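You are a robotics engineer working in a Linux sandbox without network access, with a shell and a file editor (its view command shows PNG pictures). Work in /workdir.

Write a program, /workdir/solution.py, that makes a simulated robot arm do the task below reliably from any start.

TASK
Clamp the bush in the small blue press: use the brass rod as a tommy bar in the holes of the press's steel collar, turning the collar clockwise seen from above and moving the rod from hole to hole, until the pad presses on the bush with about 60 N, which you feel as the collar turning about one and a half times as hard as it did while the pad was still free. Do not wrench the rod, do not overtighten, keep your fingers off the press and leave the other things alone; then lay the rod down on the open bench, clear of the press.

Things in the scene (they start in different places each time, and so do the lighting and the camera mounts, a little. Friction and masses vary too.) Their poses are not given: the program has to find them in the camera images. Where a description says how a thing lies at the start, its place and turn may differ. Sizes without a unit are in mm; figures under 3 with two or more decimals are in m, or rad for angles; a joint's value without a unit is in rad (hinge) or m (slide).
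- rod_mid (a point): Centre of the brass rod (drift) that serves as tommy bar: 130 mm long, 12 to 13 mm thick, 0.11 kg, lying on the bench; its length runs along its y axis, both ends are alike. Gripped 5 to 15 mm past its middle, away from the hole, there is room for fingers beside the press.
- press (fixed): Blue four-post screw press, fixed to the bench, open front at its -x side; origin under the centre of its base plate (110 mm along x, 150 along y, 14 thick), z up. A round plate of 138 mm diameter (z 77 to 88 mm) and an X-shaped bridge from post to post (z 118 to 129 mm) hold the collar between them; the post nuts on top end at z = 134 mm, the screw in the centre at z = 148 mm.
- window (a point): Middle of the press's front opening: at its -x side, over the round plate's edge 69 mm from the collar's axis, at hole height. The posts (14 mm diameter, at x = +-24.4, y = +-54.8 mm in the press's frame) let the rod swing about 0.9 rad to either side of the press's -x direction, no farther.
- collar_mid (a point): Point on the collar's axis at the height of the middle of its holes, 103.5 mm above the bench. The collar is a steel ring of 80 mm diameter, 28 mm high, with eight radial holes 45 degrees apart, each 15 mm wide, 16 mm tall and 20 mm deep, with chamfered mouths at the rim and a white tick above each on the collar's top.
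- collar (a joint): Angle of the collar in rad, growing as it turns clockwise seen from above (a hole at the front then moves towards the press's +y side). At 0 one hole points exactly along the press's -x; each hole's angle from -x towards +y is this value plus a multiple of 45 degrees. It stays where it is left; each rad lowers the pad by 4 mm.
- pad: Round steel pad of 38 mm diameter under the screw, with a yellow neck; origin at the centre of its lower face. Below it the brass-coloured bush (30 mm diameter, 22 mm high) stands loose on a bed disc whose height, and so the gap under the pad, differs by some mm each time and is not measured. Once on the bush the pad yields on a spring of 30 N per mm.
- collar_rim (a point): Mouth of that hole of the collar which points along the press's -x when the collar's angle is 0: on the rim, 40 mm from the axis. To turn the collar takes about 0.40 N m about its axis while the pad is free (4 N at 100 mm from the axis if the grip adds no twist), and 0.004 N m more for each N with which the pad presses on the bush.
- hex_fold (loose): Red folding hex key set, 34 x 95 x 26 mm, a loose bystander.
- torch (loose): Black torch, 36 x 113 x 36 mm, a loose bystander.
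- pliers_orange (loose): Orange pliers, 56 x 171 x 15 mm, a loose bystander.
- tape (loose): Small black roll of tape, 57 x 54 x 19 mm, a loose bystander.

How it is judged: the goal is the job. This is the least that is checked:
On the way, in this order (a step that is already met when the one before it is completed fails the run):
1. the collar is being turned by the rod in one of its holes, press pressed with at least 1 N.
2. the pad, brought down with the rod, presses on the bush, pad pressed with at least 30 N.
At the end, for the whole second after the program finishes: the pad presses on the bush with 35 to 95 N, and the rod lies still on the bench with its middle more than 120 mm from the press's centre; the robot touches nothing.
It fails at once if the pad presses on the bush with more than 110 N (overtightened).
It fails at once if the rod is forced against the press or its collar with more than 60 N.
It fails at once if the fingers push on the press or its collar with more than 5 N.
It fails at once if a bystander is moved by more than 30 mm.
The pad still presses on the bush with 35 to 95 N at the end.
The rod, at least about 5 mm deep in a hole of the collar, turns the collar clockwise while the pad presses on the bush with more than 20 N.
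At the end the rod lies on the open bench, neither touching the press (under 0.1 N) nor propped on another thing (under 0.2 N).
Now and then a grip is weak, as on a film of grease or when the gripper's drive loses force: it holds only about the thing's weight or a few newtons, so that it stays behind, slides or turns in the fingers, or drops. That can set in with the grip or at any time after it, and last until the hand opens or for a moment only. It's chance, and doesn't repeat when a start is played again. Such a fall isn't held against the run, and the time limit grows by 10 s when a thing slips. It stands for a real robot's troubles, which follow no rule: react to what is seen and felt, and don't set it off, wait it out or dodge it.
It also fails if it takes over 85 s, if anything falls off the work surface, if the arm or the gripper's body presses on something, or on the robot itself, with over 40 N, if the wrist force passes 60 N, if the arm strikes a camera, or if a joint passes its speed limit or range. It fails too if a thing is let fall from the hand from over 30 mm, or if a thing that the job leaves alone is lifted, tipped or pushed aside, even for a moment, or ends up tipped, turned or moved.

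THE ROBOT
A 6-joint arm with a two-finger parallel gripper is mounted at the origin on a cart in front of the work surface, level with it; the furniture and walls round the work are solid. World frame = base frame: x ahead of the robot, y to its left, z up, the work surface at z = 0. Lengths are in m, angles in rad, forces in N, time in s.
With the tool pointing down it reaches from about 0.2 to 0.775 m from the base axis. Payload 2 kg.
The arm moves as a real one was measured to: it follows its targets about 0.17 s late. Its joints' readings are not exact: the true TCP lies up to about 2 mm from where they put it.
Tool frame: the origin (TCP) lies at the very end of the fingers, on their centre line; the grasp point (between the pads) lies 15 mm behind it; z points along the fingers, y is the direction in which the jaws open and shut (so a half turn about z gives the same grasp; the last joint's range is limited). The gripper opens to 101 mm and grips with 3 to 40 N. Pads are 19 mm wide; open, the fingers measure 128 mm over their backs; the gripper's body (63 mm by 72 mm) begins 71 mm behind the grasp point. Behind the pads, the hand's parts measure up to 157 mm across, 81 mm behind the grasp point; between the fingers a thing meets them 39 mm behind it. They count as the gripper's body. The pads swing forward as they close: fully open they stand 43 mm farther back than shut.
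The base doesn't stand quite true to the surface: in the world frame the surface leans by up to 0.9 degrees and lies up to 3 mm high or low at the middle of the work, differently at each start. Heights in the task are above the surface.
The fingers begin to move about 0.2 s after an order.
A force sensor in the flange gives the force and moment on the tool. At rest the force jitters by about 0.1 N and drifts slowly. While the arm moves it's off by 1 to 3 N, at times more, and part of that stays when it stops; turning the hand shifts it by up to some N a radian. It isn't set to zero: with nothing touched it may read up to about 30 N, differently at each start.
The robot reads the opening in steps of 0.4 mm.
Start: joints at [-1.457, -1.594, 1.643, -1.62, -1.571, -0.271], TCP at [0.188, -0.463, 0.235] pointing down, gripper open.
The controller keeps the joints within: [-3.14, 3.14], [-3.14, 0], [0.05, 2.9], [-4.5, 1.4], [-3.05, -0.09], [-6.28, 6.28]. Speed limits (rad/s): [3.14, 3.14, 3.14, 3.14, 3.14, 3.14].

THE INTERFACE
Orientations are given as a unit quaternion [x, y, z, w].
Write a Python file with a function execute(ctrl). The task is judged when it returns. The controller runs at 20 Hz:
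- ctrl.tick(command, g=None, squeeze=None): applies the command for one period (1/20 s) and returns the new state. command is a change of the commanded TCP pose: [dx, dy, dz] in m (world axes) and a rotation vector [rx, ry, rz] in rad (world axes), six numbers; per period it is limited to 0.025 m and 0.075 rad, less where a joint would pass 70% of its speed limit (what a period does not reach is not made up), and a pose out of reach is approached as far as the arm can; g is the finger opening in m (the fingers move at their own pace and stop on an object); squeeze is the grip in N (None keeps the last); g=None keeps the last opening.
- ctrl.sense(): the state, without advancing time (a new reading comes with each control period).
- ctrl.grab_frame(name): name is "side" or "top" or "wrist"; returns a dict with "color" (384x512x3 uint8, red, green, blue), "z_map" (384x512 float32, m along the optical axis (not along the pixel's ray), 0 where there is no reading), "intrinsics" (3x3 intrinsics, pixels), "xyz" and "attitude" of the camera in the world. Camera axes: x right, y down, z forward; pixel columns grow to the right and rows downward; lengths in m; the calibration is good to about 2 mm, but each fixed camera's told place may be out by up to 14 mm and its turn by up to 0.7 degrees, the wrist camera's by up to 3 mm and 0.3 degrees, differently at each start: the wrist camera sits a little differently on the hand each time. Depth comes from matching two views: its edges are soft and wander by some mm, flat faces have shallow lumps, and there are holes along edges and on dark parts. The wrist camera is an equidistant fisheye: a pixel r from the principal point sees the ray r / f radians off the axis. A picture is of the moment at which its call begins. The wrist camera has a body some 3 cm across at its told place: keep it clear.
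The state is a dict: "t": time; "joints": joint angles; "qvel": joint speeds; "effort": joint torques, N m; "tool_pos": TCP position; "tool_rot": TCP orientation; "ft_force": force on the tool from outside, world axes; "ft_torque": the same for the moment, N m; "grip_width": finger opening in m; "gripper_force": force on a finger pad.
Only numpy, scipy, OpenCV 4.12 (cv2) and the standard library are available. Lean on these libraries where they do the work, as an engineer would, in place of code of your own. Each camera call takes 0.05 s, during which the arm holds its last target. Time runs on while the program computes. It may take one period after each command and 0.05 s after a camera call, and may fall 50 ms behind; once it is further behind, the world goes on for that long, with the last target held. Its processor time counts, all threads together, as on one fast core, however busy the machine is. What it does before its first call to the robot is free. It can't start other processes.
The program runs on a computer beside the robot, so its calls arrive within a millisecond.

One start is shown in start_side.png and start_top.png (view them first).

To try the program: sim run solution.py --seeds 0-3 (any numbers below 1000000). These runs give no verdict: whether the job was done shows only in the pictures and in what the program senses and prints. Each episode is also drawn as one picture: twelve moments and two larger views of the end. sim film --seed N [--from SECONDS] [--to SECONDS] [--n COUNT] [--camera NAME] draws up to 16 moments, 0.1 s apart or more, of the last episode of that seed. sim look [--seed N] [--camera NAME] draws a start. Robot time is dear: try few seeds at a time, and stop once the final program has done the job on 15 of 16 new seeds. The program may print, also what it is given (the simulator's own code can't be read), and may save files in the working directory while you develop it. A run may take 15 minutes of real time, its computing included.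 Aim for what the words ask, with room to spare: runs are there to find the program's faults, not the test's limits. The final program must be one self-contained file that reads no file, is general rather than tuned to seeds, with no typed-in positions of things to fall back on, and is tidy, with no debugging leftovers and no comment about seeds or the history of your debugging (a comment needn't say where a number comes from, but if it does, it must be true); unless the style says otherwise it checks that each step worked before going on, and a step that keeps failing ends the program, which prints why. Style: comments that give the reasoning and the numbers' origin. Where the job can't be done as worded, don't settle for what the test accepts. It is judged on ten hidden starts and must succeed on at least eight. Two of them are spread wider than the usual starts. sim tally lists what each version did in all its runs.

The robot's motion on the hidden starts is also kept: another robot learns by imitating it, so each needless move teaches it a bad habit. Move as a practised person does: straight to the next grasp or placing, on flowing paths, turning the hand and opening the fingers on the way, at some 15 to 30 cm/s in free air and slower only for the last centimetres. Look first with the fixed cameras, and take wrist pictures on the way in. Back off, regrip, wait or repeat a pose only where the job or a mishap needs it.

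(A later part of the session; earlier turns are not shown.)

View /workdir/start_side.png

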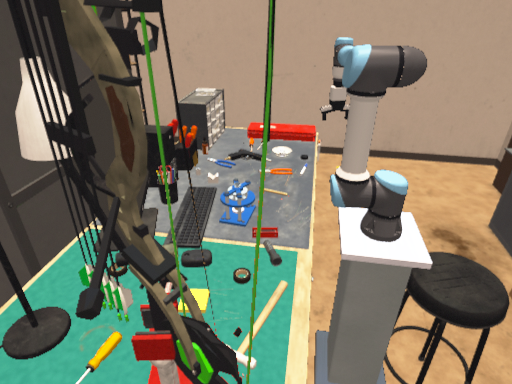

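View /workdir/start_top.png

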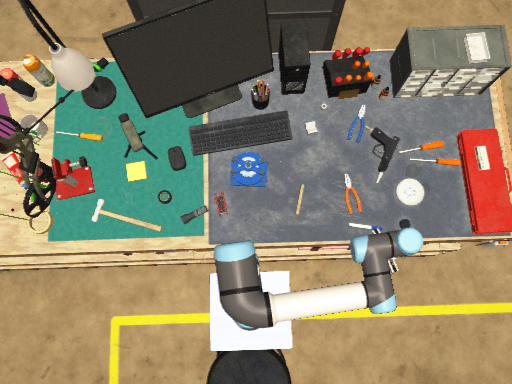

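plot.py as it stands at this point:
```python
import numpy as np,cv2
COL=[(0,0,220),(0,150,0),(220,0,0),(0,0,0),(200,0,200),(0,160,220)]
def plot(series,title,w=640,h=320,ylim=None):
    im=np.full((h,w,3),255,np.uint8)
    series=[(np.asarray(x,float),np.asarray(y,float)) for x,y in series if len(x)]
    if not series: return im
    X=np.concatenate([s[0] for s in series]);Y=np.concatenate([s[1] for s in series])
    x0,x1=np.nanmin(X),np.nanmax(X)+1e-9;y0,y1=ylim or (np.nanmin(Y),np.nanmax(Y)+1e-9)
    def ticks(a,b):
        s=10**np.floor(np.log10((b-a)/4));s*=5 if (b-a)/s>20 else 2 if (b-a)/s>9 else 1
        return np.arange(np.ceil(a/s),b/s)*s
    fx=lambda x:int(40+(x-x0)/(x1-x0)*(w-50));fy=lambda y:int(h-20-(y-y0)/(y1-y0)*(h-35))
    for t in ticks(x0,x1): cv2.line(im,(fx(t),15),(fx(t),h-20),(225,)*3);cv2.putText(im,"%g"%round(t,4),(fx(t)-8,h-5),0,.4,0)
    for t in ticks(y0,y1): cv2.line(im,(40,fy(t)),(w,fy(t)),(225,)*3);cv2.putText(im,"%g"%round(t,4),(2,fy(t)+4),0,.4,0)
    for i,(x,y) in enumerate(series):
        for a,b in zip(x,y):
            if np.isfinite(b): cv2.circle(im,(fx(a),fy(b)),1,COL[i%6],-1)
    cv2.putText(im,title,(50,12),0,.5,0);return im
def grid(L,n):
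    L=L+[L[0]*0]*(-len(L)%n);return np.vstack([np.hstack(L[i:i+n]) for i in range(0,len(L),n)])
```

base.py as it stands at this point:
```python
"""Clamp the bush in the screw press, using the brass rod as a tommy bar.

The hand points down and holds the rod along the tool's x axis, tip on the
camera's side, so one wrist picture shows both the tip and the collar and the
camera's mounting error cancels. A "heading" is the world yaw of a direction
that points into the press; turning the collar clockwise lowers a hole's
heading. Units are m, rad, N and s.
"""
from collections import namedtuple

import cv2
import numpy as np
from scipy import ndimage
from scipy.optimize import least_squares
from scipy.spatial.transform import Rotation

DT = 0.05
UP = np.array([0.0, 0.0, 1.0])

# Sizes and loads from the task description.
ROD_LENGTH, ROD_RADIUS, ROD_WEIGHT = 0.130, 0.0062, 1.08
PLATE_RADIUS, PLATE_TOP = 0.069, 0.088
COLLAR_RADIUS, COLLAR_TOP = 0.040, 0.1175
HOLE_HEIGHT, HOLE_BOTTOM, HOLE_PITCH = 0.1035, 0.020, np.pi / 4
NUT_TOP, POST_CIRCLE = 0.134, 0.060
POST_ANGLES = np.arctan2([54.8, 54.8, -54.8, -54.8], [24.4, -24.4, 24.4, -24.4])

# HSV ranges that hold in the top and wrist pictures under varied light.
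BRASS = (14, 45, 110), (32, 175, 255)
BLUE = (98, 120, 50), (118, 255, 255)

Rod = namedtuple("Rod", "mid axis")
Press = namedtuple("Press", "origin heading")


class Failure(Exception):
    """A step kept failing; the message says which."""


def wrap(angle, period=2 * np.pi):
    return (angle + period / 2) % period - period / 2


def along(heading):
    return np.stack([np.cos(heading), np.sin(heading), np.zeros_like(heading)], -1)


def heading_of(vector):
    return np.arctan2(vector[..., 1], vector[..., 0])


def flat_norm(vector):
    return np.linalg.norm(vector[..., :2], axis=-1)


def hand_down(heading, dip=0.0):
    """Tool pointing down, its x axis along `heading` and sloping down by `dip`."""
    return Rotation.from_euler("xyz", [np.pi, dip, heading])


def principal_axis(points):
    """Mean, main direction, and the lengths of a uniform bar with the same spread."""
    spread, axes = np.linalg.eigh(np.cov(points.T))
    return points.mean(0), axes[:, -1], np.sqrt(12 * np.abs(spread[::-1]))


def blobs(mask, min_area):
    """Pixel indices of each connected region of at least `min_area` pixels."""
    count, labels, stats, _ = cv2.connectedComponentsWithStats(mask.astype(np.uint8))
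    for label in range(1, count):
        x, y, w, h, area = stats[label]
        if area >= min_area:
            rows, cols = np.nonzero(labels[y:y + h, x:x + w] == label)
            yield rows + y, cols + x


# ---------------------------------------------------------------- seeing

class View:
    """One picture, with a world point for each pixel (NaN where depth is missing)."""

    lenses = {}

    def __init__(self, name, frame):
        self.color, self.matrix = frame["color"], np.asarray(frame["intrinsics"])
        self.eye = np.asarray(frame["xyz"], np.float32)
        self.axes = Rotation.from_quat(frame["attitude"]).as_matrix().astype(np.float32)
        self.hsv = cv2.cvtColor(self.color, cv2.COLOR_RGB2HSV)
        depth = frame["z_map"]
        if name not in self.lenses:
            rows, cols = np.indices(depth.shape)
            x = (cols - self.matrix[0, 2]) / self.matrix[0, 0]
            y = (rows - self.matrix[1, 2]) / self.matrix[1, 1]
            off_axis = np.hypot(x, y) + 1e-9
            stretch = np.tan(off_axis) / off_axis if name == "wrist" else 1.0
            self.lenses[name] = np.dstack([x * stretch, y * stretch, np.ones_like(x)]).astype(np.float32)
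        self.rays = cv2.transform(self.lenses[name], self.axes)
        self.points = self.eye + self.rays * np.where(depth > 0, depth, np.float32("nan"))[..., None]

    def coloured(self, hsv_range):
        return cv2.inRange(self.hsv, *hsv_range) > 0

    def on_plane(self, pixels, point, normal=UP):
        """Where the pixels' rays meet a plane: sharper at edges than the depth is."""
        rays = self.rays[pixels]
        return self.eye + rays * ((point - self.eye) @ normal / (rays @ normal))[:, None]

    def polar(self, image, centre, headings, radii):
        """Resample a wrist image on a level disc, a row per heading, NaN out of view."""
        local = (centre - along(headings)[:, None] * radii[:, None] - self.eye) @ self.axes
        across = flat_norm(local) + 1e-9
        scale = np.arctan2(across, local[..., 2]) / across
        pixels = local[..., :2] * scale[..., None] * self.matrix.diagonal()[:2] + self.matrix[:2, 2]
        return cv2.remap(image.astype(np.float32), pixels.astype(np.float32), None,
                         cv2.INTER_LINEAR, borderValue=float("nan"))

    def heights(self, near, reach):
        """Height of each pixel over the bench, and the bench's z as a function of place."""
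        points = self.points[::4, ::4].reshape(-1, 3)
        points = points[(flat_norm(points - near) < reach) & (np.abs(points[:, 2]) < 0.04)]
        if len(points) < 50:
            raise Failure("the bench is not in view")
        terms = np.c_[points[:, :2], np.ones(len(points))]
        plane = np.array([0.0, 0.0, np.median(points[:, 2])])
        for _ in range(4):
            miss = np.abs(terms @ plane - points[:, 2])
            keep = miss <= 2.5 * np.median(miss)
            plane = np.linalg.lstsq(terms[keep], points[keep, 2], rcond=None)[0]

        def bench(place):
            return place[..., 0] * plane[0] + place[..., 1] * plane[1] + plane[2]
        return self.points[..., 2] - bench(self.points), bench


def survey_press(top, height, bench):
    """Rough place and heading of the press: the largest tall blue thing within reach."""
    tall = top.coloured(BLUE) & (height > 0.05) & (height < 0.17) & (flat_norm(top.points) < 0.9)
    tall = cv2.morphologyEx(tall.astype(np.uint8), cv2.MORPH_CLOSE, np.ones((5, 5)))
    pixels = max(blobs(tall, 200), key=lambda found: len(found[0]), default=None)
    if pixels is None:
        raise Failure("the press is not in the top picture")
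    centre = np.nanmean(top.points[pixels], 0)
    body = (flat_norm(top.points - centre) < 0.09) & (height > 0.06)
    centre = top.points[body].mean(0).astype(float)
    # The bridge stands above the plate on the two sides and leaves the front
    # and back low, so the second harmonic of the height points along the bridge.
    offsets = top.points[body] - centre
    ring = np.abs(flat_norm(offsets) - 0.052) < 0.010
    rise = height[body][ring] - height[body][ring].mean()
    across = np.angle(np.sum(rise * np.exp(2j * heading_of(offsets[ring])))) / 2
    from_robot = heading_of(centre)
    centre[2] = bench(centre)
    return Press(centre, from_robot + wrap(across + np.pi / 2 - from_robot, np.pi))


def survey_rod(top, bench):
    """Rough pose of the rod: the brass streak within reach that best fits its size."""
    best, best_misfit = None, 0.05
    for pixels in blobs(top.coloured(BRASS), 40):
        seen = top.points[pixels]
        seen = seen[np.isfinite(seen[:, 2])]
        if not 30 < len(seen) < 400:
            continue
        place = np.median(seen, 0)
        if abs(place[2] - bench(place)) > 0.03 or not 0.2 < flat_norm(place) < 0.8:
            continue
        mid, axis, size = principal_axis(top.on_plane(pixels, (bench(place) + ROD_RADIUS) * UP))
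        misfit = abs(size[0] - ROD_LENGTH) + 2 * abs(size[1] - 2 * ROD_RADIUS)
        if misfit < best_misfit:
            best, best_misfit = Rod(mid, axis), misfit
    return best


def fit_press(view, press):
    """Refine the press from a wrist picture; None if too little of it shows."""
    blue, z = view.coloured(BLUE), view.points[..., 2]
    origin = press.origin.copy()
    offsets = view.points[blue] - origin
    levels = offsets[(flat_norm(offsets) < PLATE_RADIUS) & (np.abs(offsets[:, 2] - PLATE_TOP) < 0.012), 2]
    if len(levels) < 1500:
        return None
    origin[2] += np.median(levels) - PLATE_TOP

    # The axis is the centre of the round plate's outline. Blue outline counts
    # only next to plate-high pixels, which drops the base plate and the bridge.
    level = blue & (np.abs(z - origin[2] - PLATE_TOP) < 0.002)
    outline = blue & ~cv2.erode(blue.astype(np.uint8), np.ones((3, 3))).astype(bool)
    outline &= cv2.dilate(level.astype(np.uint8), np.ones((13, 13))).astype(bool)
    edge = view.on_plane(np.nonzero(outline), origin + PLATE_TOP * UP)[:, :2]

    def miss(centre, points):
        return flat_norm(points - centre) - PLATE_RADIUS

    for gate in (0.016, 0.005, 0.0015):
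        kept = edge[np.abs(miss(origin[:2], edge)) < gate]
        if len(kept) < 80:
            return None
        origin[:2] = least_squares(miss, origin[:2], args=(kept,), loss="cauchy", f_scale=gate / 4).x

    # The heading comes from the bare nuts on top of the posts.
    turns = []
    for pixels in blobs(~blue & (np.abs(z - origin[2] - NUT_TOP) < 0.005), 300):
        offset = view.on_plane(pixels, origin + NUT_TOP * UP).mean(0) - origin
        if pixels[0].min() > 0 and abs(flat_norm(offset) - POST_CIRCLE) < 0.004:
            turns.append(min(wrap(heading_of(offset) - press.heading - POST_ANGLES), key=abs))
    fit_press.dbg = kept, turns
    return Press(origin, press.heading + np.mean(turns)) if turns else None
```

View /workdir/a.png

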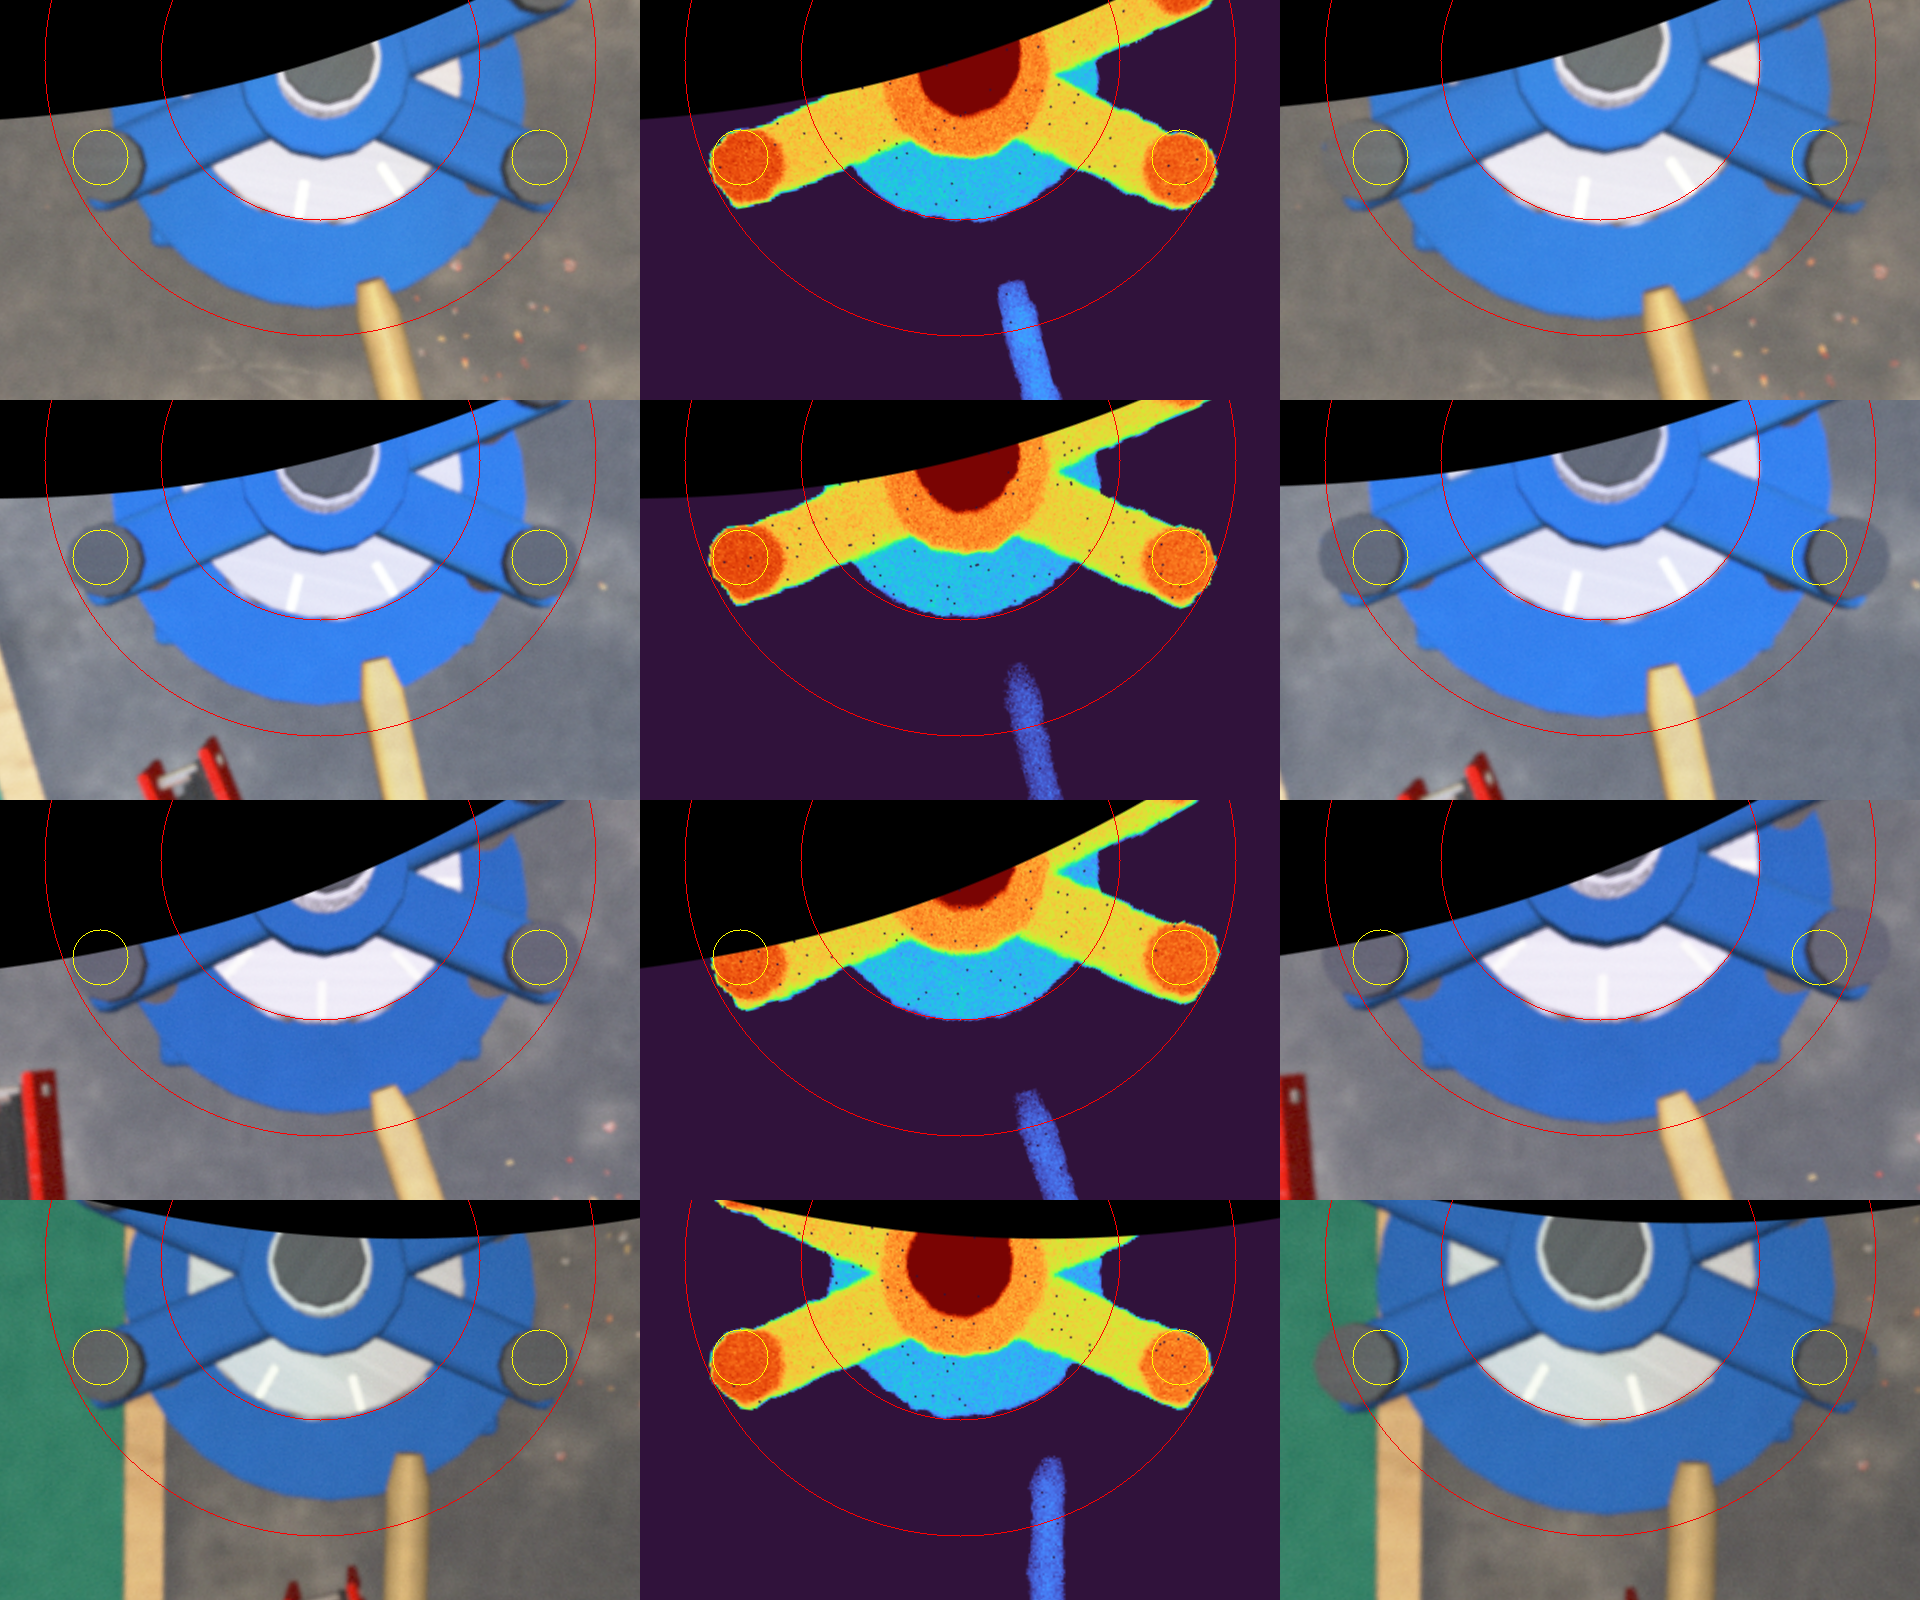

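```bash
cd /workdir; python3 - <<'E'
s=open("base.py").read()
s=s[:s.index("def fit_press")]
s=s.replace("from collections import namedtuple","from collections import deque, namedtuple")
s=s.replace('''Press = namedtuple("Press", "origin heading")
''','''Press = namedtuple("Press", "origin heading hole")  # hole: the heading of any one hole
Hold = namedtuple("Hold", "tip dip")  # the rod's tip in the tool frame, and its slope there
''')
s=s.replace("np.pi))\n\n\ndef survey_rod","np.pi), None)\n\n\ndef survey_rod")
s=s.replace('''class Failure(Exception):
    """A step kept failing; the message says which."""
''','''class Failure(Exception):
    """The job cannot go on; the message says why."""


class Slip(Exception):
    """The rod is no longer held as it should be and has to be gripped anew."""
''')
s=s.replace("ROD_LENGTH, ROD_RADIUS, ROD_WEIGHT = 0.130, 0.0062, 1.08","ROD_LENGTH, ROD_RADIUS = 0.130, 0.006")
s=s.replace('''
# HSV ranges''','''FREE_TORQUE = 0.40
TORQUE_PER_NEWTON = 0.004
NEWTONS_PER_RAD = 120.0  # 4 mm per rad onto a spring of 30 N per mm
CLAMP_FORCE = 60.0

FLANGE_TO_TCP = 0.233  # UR5e kinematics against the reported TCP
GRIP_OFFSET = 0.010  # middle of the advised 5 to 15 mm past the rod's middle
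OPENING, SQUEEZE = 0.030, 40.0
TRAVEL_SPEED, TURN_RATE = 0.27, 1.35  # the controller allows 1.5 rad/s

# Distance of the rod's tip from the collar's axis.
TIP_AWAY = 0.100  # well outside the round plate
TIP_SWING = 0.055  # clear of the collar, for changing holes
TIP_MOUTH = 0.046  # just before the hole
TIP_SEATED = HOLE_BOTTOM + 0.0015

# The posts stop the rod 0.93 rad from the front; this keeps it 6 mm off them.
SWING_LIMIT = 0.825

# HSV ranges''')
s+='''def fit_press(view, press):
    """Refine the press and find its holes in a wrist picture; None if too little shows."""
    height, bench = view.heights(press.origin, 0.3)
    normal = UP - np.r_[bench(np.eye(2)) - bench(np.zeros(2)), 0.0]
    blue = view.coloured(BLUE)
    plate = blue & (np.abs(height - PLATE_TOP) < 0.004)
    if plate.sum() < 1500:
        return None

    # The axis is the centre of the round plate's outline. Blue outline counts
    # only next to plate-high pixels, which drops most of the base and bridge.
    outline = blue & ~cv2.erode(blue.astype(np.uint8), np.ones((3, 3))).astype(bool)
    outline &= cv2.dilate(plate.astype(np.uint8), np.ones((13, 13))).astype(bool)
    level = np.median(height[plate])
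    centre = np.r_[press.origin[:2], bench(press.origin) + level]
    edge = view.on_plane(np.nonzero(outline), centre, normal)[:, :2]

    def miss(place, points):
        # The outermost blue pixels were measured to lie 0.9 mm inside the nominal edge.
        return flat_norm(points - place) - (PLATE_RADIUS - 0.0009)

    for gate in (0.020, 0.005, 0.0015):
        kept = edge[np.abs(miss(centre[:2], edge)) < gate]
        if len(kept) < 100:
            return None
        centre[:2] = least_squares(miss, centre[:2], args=(kept,), loss="cauchy", f_scale=gate / 4).x

    def on_axis(z):
        return centre + (z - PLATE_TOP) * normal

    # The bare nuts on top of the posts give the press's heading.
    turns = []
    for pixels in blobs(~blue & (np.abs(height - level + PLATE_TOP - NUT_TOP) < 0.004), 300):
        offset = view.on_plane(pixels, on_axis(NUT_TOP), normal).mean(0) - on_axis(NUT_TOP)
        if pixels[0].min() > 0 and abs(flat_norm(offset) - POST_CIRCLE) < 0.004:
            turns.append(min(wrap(heading_of(offset) - press.heading - POST_ANGLES), key=abs))

    # The ticks are narrow bright ridges around the collar's top, 45 degrees apart.
    headings = press.heading + np.linspace(-1.0, 1.0, 401)
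    profile = view.polar(view.color.min(2), on_axis(COLLAR_TOP), headings, np.linspace(0.0325, 0.0365, 7))
    profile = ndimage.gaussian_filter1d(np.nan_to_num(profile).mean(1), 2)
    flank = 16  # 0.08 rad, the width of a tick
    ridge = profile[flank:-flank] - np.maximum(profile[:-2 * flank], profile[2 * flank:])
    ridge[np.minimum(profile[:-2 * flank], profile[2 * flank:]) < 0.6 * profile.max()] = 0
    votes = np.clip(ridge - 0.4 * ridge.max(), 0, None)
    phase = np.sum(votes * np.exp(8j * headings[flank:-flank]))
    fit_press.dbg = turns, ridge.max(), abs(phase) / votes.sum(), level
    if not turns or ridge.max() < 4 or abs(phase) < 0.8 * votes.sum():
        return None
    return Press(on_axis(HOLE_HEIGHT) - HOLE_HEIGHT * UP, press.heading + np.mean(turns), np.angle(phase) / 8)


def fit_rod(view, near, towards):
    """The rod's pose from a wrist picture, or None.

    One end may be hidden by the hand or in a hole, so the middle is measured
    from the end that lies in the direction `towards`; the axis points to it.
    """
    height, _ = view.heights(near, 0.3)
    brass = view.coloured(BRASS)
    # Height tells the rod from the bench's bare wood, which has its colour.
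    raised = brass & (height > 0.005) & (flat_norm(view.points - near) < 0.2)
    raised = cv2.morphologyEx(raised.astype(np.uint8), cv2.MORPH_CLOSE, np.ones((3, 3)))
    best, best_length = None, 0.05
    for pixels in blobs(raised, 200):
        region = np.zeros_like(raised)
        region[pixels] = 1
        region = cv2.dilate(region, np.ones((7, 7))) & brass
        crest = view.points[cv2.erode(region, np.ones((7, 7))) & raised > 0]
        crest = crest[np.isfinite(crest[:, 2])]
        if len(crest) < 50:
            continue
        # Depth along the crest gives the slope; the outline gives the rest.
        mid, axis, _ = principal_axis(crest)
        facing = np.cross(axis, np.cross(view.eye - mid, axis))
        facing /= np.linalg.norm(facing)
        shape = view.on_plane(np.nonzero(region), mid - 0.9 * ROD_RADIUS * facing, facing)
        mid, axis, size = principal_axis(shape)
        axis *= np.sign(axis @ towards)
        start, end = np.percentile((shape - mid) @ axis, [0.2, 99.8])
        if best_length < end - start < ROD_LENGTH + 0.015 and abs(size[1] - 2 * ROD_RADIUS) < 0.005:
            best, best_length = Rod(mid + (end - ROD_LENGTH / 2) * axis, axis), end - start
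    return best


# ---------------------------------------------------------------- moving and feeling

class Arm:
    """Drives the hand through poses [x, y, z, heading, dip] and reads its load."""

    def __init__(self, ctrl):
        self.ctrl, self.state = ctrl, ctrl.sense()
        self.target = self.sent = self.pose()
        # Commands are the running mean of the last 0.3 s of targets, which
        # ramps the speed and rounds the corners between successive moves.
        self.recent = deque([self.target] * 6, maxlen=6)
        self.opening = None
        self.holding = self.touching = False
        self.history = []
        self.zero = None

    def rotation(self):
        return Rotation.from_quat(self.state["tool_rot"])

    def pose(self):
        ahead = self.rotation().apply([1.0, 0.0, 0.0])
        return np.r_[self.state["tool_pos"], heading_of(ahead), -np.arcsin(ahead[2])]

    def look(self, camera="wrist"):
        self.state = self.ctrl.sense()
        return View(camera, self.ctrl.grab_frame(camera))

    def step(self, target):
        """One control period towards `target`."""
        self.target = np.array(target, float)
        self.recent.append(self.target)
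        pose = np.mean(self.recent, 0)
        turn = hand_down(*pose[3:]) * hand_down(*self.sent[3:]).inv()
        self.state = self.ctrl.tick(np.r_[pose[:3] - self.sent[:3], turn.as_rotvec()], self.opening, SQUEEZE)
        self.sent = pose
        self.history.append(np.r_[self.state["t"], self.pose()[[0, 1, 3]], self.touching,
                                  self.state["ft_force"], self.state["ft_torque"]])
        if self.holding and self.state["grip_width"] < ROD_RADIUS:
            self.holding = False
            raise Slip("the rod has left the fingers")

    def shift(self, change):
        """Offset the whole smoothed path at once, for reactions that must not lag."""
        self.target = self.target + change
        self.recent.extend([pose + change for pose in self.recent])

    def halt(self):
        """Drop what is left of the path and stay where the hand really is."""
        self.target = self.pose()
        self.recent.extend([self.target] * self.recent.maxlen)

    def path(self, goal, speed):
        """Evenly spaced targets on the straight way to `goal`."""
        change = goal - self.target
        duration = max(np.linalg.norm(change[:3]) / speed, np.linalg.norm(change[3:]) / TURN_RATE)
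        return np.linspace(self.target, goal, int(np.ceil(duration / DT)) + 1)[1:]

    def move(self, goal, speed=TRAVEL_SPEED):
        for pose in self.path(goal, speed):
            self.step(pose)

    def stay(self, seconds):
        for _ in range(round(seconds / DT)):
            self.step(self.target)

    def tare(self):
        """Fit the force sensor's zero to all readings taken so far in free air.

        The zero follows a sine of the hand's heading, by enough to pass for
        clamping. The hand's inertia is fitted too, so that it does not skew that.
        """
        history = np.array(self.history)
        time, place, heading, free = history[:, 0], history[:, 1:3], history[:, 3], history[:, 4] == 0
        acceleration = np.gradient(np.gradient(place, time, axis=0), time, axis=0)
        terms = np.c_[np.ones_like(time), np.cos(heading), np.sin(heading), acceleration][free]
        readings = history[free, 5:]
        fit = np.linalg.solve(terms.T @ terms + np.diag([0, 0.01, 0.01, 0.01, 0.01]), terms.T @ readings)
        fit[0] += (readings - terms @ fit)[-8:].mean(0)
        self.zero = fit[:3]

    def load(self):
        """Force on the tool and moment about the flange, world axes, zero removed."""
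        heading = self.pose()[3]
        load = np.r_[self.state["ft_force"], self.state["ft_torque"]]
        load -= np.array([1.0, np.cos(heading), np.sin(heading)]) @ self.zero
        return load[:3], load[3:]


# ---------------------------------------------------------------- the job

class Job:
    def __init__(self, ctrl):
        self.arm = Arm(ctrl)
        top = self.arm.look("top")
        height, bench = top.heights(np.zeros(3), 0.8)
        self.press = survey_press(top, height, bench)
        self.rod = survey_rod(top, bench)
        self.home = None
        self.trace = []

    def pick(self):
        arm, rod = self.arm, self.rod
        heading = wrap(heading_of(rod.axis) + 0.3, np.pi) - 0.3
        above = rod.mid - 0.03 * along(heading)
        arm.opening = 0.07
        arm.move(np.r_[above[:2], 0.15, heading, 0])
        arm.move(np.r_[above[:2] + 0.01 * along(heading)[:2], 0.09, heading, 0], 0.17)
        view = arm.look()
        seen = fit_rod(view, rod.mid, along(heading))
        _, bench = view.heights(seen.mid, 0.2)
        origin = self.press.origin + seen.mid - rod.mid
        origin[2] = bench(origin)
        self.press = self.press._replace(origin=origin)
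        grip = seen.mid - GRIP_OFFSET * seen.axis
        print("rod", seen, bench(grip))
        self.home = np.r_[grip[:2], bench(grip) + 0.001, heading_of(seen.axis), 0]
        arm.opening = OPENING
        arm.move(self.home + [0, 0, 0.025, 0, 0], 0.17)
        arm.touching = True
        arm.move(self.home, 0.07)
        arm.stay(0.25)
        arm.opening = 0
        arm.stay(0.55)
        arm.holding = True
        arm.move(self.home + [0, 0, 0.07, 0, 0], 0.2)
        arm.touching = False
        self.check_hold(arm.look())

    def check_hold(self, view):
        arm = self.arm
        to_tool = arm.rotation().inv()
        rod = fit_rod(view, arm.state["tool_pos"], along(arm.pose()[3]))
        tip = to_tool.apply(rod.mid + ROD_LENGTH / 2 * rod.axis - arm.state["tool_pos"])
        self.hold = Hold(tip, np.arcsin(to_tool.apply(rod.axis)[2]))
        print("%.2f hold" % arm.state["t"], (tip * 1e3).round(1), to_tool.apply(rod.axis).round(3))

    def pose_for(self, heading, radius, lead=0.0):
        """Hand pose that holds the rod level at hole height, its tip `radius` from the axis."""
        pivot = 0.034
        tip = self.press.origin + HOLE_HEIGHT * UP - pivot * along(heading) + (pivot - radius) * along(heading - lead)
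        attitude = heading - lead, -self.hold.dip
        return np.r_[tip - hand_down(*attitude).apply(self.hold.tip), attitude]

    def sight(self):
        view = self.arm.look()
        self.check_hold(view)
        p = fit_press(view, self.press)
        print("   press", p, fit_press.dbg)
        self.press = p or self.press

    def run(self):
        arm = self.arm
        self.pick()
        heading = self.press.heading + 0.4
        arm.move(self.pose_for(heading, TIP_AWAY + 0.02))
        arm.move(self.pose_for(heading, TIP_SWING), 0.15)
        arm.stay(0.3)
        self.sight()
        for n in range(2):
            first = self.press.heading + SWING_LIMIT
            hole = first - (first - self.press.hole) % HOLE_PITCH
            for h in np.linspace(heading, hole, int(abs(hole - heading) / (TURN_RATE * DT)) + 2)[1:]:
                arm.step(self.pose_for(h, TIP_SWING))
            arm.move(self.pose_for(hole, TIP_MOUTH), 0.025)
            self.sight()
            hole += wrap(self.press.hole - hole, HOLE_PITCH)
            arm.tare()
            arm.touching = True
            arm.step(self.pose_for(hole, TIP_MOUTH - 0.001))
            for pose in arm.path(self.pose_for(hole, TIP_SEATED), 0.035):
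                arm.step(pose)
            arm.stay(0.2)
            heading, lead = hole, 0.0
            while heading > self.press.heading - 0.68:
                heading -= 0.4 * DT
                force, moment = arm.load()
                f = np.array([-moment[1], moment[0], 0]) / 0.23
                T = moment[2] + np.cross(arm.state["tool_pos"] - self.press.origin, f)[2]
                lead = np.clip(lead + 0.03 * (-moment[2] - 0.1), 0, 0.25)
                arm.step(self.pose_for(heading, TIP_SEATED, lead))
                self.trace.append([arm.state["t"], heading, lead, T, moment[2], f @ along(heading - lead), force @ along(heading - lead), force[2], arm.state["grip_width"], arm.state["gripper_force"]])
                if np.mean([r[3] for r in self.trace[-4:]]) > 0.7 or abs(f @ along(heading - lead)) > 20:
                    break
            arm.stay(0.4)
            self.sight()
            print("end", heading, lead, wrap(self.press.hole - heading, HOLE_PITCH))
            done = heading > self.press.heading - 0.62
            heading += wrap(self.press.hole - heading, HOLE_PITCH)
            self.hold = self.hold._replace(tip=np.r_[0.075, self.hold.tip[1:]])
            arm.move(self.pose_for(heading, TIP_SEATED + 0.002), 0.05)
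            arm.move(self.pose_for(heading, TIP_SWING), 0.06)
            arm.touching = False
            if done:
                break
        arm.stay(0.4)


def execute(ctrl):
    Job(ctrl).run()
'''
open("solution.py","w").write(s)
E
cat > rec.py <<'E'
import sys,pickle,numpy as np,traceback
sys.path.insert(0,"/workdir");sys.dont_write_bytecode=True
np.set_printoptions(precision=4,suppress=True,linewidth=200,legacy="1.25")
import solution as S
class P:
    def __init__(s,c): s.c=c;s.log=[];s.F=[]
    def sense(s): return s.c.sense()
    def tick(s,c,g=None,squeeze=None):
        r=s.c.tick(c,g,squeeze);s.log.append(dict(r,cmd=np.array(c),g=g));return r
    def grab_frame(s,n):
        st=s.c.sense();f=s.c.grab_frame(n);s.F.append(dict(f,s=st,name=n));return f
def execute(ctrl,cls=P):
    p=cls(ctrl);J=[];o=S.Job.__init__
    def init(s,*a): J.append(s);o(s,*a)
    S.Job.__init__=init
    try: S.execute(p)
    except Exception: print(traceback.format_exc())
    finally:
        S.Job.__init__=o
        k="%d"%(abs(p.F[0]["xyz"][0])*1e7);print("KEY",k)
        pickle.dump((p.log,p.F,getattr(J[0],"trace",[])),open("/workdir/d/r_%s.pkl"%k,"wb"))
E
cat > run.sh <<'E'
#!/bin/bash
sim run ${2:-rec.py} --seeds $1 > out.txt 2>&1
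awk '/^seed [0-9]+:/{s=$2;sub(":","",s)} /KEY/{system("mv d/r_"$2".pkl d/run"s".pkl")}' out.txt
grep -v -e KEY -e printed: out.txt | sed 's/peaks (.*limit)://'
E
chmod +x run.sh; ./run.sh 1,5
cat > v7.py <<'E'
import pickle,sys
from plot import *
L=[];I=[]
for s in sys.argv[1:]:
    log,F,T=pickle.load(open(f"d/run{s}.pkl","rb"));T=np.array(T);t=T[:,0]
    L+=[plot([(t,T[:,i]) for i in(3,4,2)],"T, twist, lead "+s,h=450),plot([(t,T[:,i]) for i in(5,6,7)],"axial(M), axial(F), Fz",h=450),plot([(t,T[:,8]*1e3),(t,T[:,9]/3)],"width, force/3",h=450)]
    I+=[cv2.resize(f["color"][:300,120:440,::-1],None,fx=1.5,fy=1.5) for f in F[-4:]]
cv2.imwrite("a.png",np.vstack([grid(L,3),grid(I,4)]))
E
python3 v7.py 1 5
```

View /workdir/a.png

```text
seed 1: ran (11.1 s)
   {'wrist_N': 10.05, 'joint_speed': 0.38}
    rod Rod(mid=array([ 0.3858, -0.2491,  0.0076]), axis=array([ 0.6922, -0.7217, -0.0091])) 0.0017442134093050704
    3.70 hold [74.9 -2.1 -3.6] [ 1.    -0.005  0.018]
    5.65 hold [73.8 -2.1 -3.8] [ 1.    -0.007  0.015]
       press Press(origin=array([ 0.5047,  0.0142, -0.001 ]), heading=0.265817722966207, hole=0.2071705281319216) ([-0.06329514808961445], 49.262665, 0.9937853413380716, 0.08711890904680086)
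    6.30 hold [73.8 -2.1 -3.9] [ 1.    -0.006  0.014]
       press Press(origin=array([ 0.5044,  0.0134, -0.0009]), heading=0.26525350512051327, hole=0.2106616409872047) ([-0.005671990558338003, 0.004543554866950572], 47.48979, 0.9932401191538242, 0.08708309522457025)
    8.50 hold [54.5 -1.5 -4.1] [1.    0.001 0.016]
       press Press(origin=array([ 0.5057,  0.0142, -0.0009]), heading=0.2801779892686251, hole=-0.03282088611698421) ([0.0019789235668703498, 0.03734880017206699, 0.005445728705398167], 48.27417, 0.991642836167959, 0.0870976875820425)
    end 0.6760598043846526 0.09025919110609021 0.07651747289581146
seed 5: ran (10.9 s)
   {'wrist_N': 34.13, 'joint_speed': 0.26}
    rod Rod(mid=array([ 0.4889, -0.1437,  0.0009]), axis=array([ 0.9304, -0.3666, -0.0069])) -0.005200735809405539
    4.15 hold [75.   0.9 -4.3] [ 1.    -0.006  0.013]
    5.60 hold [74.4  0.9 -4.3] [ 1.    -0.006  0.012]
       press Press(origin=array([ 0.5645, -0.0015, -0.0038]), heading=-0.30183115904080643, hole=0.26103576077066015) ([0.06910097931720527], 23.420822, 0.991994167957626, 0.08753750272041)
    6.25 hold [74.5  0.8 -4.3] [ 1.    -0.006  0.011]
       press Press(origin=array([ 0.5643, -0.0013, -0.0037]), heading=-0.29915273747100674, hole=0.25950153034293144) ([0.002792391440895159, 0.0025644516987042287], 19.270233, 0.9922062385250111, 0.08753534635467704)
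    8.35 hold [54.2  1.8 -4.6] [1.    0.005 0.011]
       press Press(origin=array([ 0.5647, -0.0021, -0.0036]), heading=-0.2937204788580835, hole=0.05947518419767992) ([0.007812618416349615, 0.007030215031136322, 0.0014539423912838245], 25.281937, 0.9932617916536729, 0.08752191815697043)
    end -0.020498469657068696 0.0651393289581321 0.07997365385474864
seed 1 drawn, picture: /workdir/pics/film_16_1.png
seed 5 drawn, picture: /workdir/pics/film_16_5.png
2 run
```

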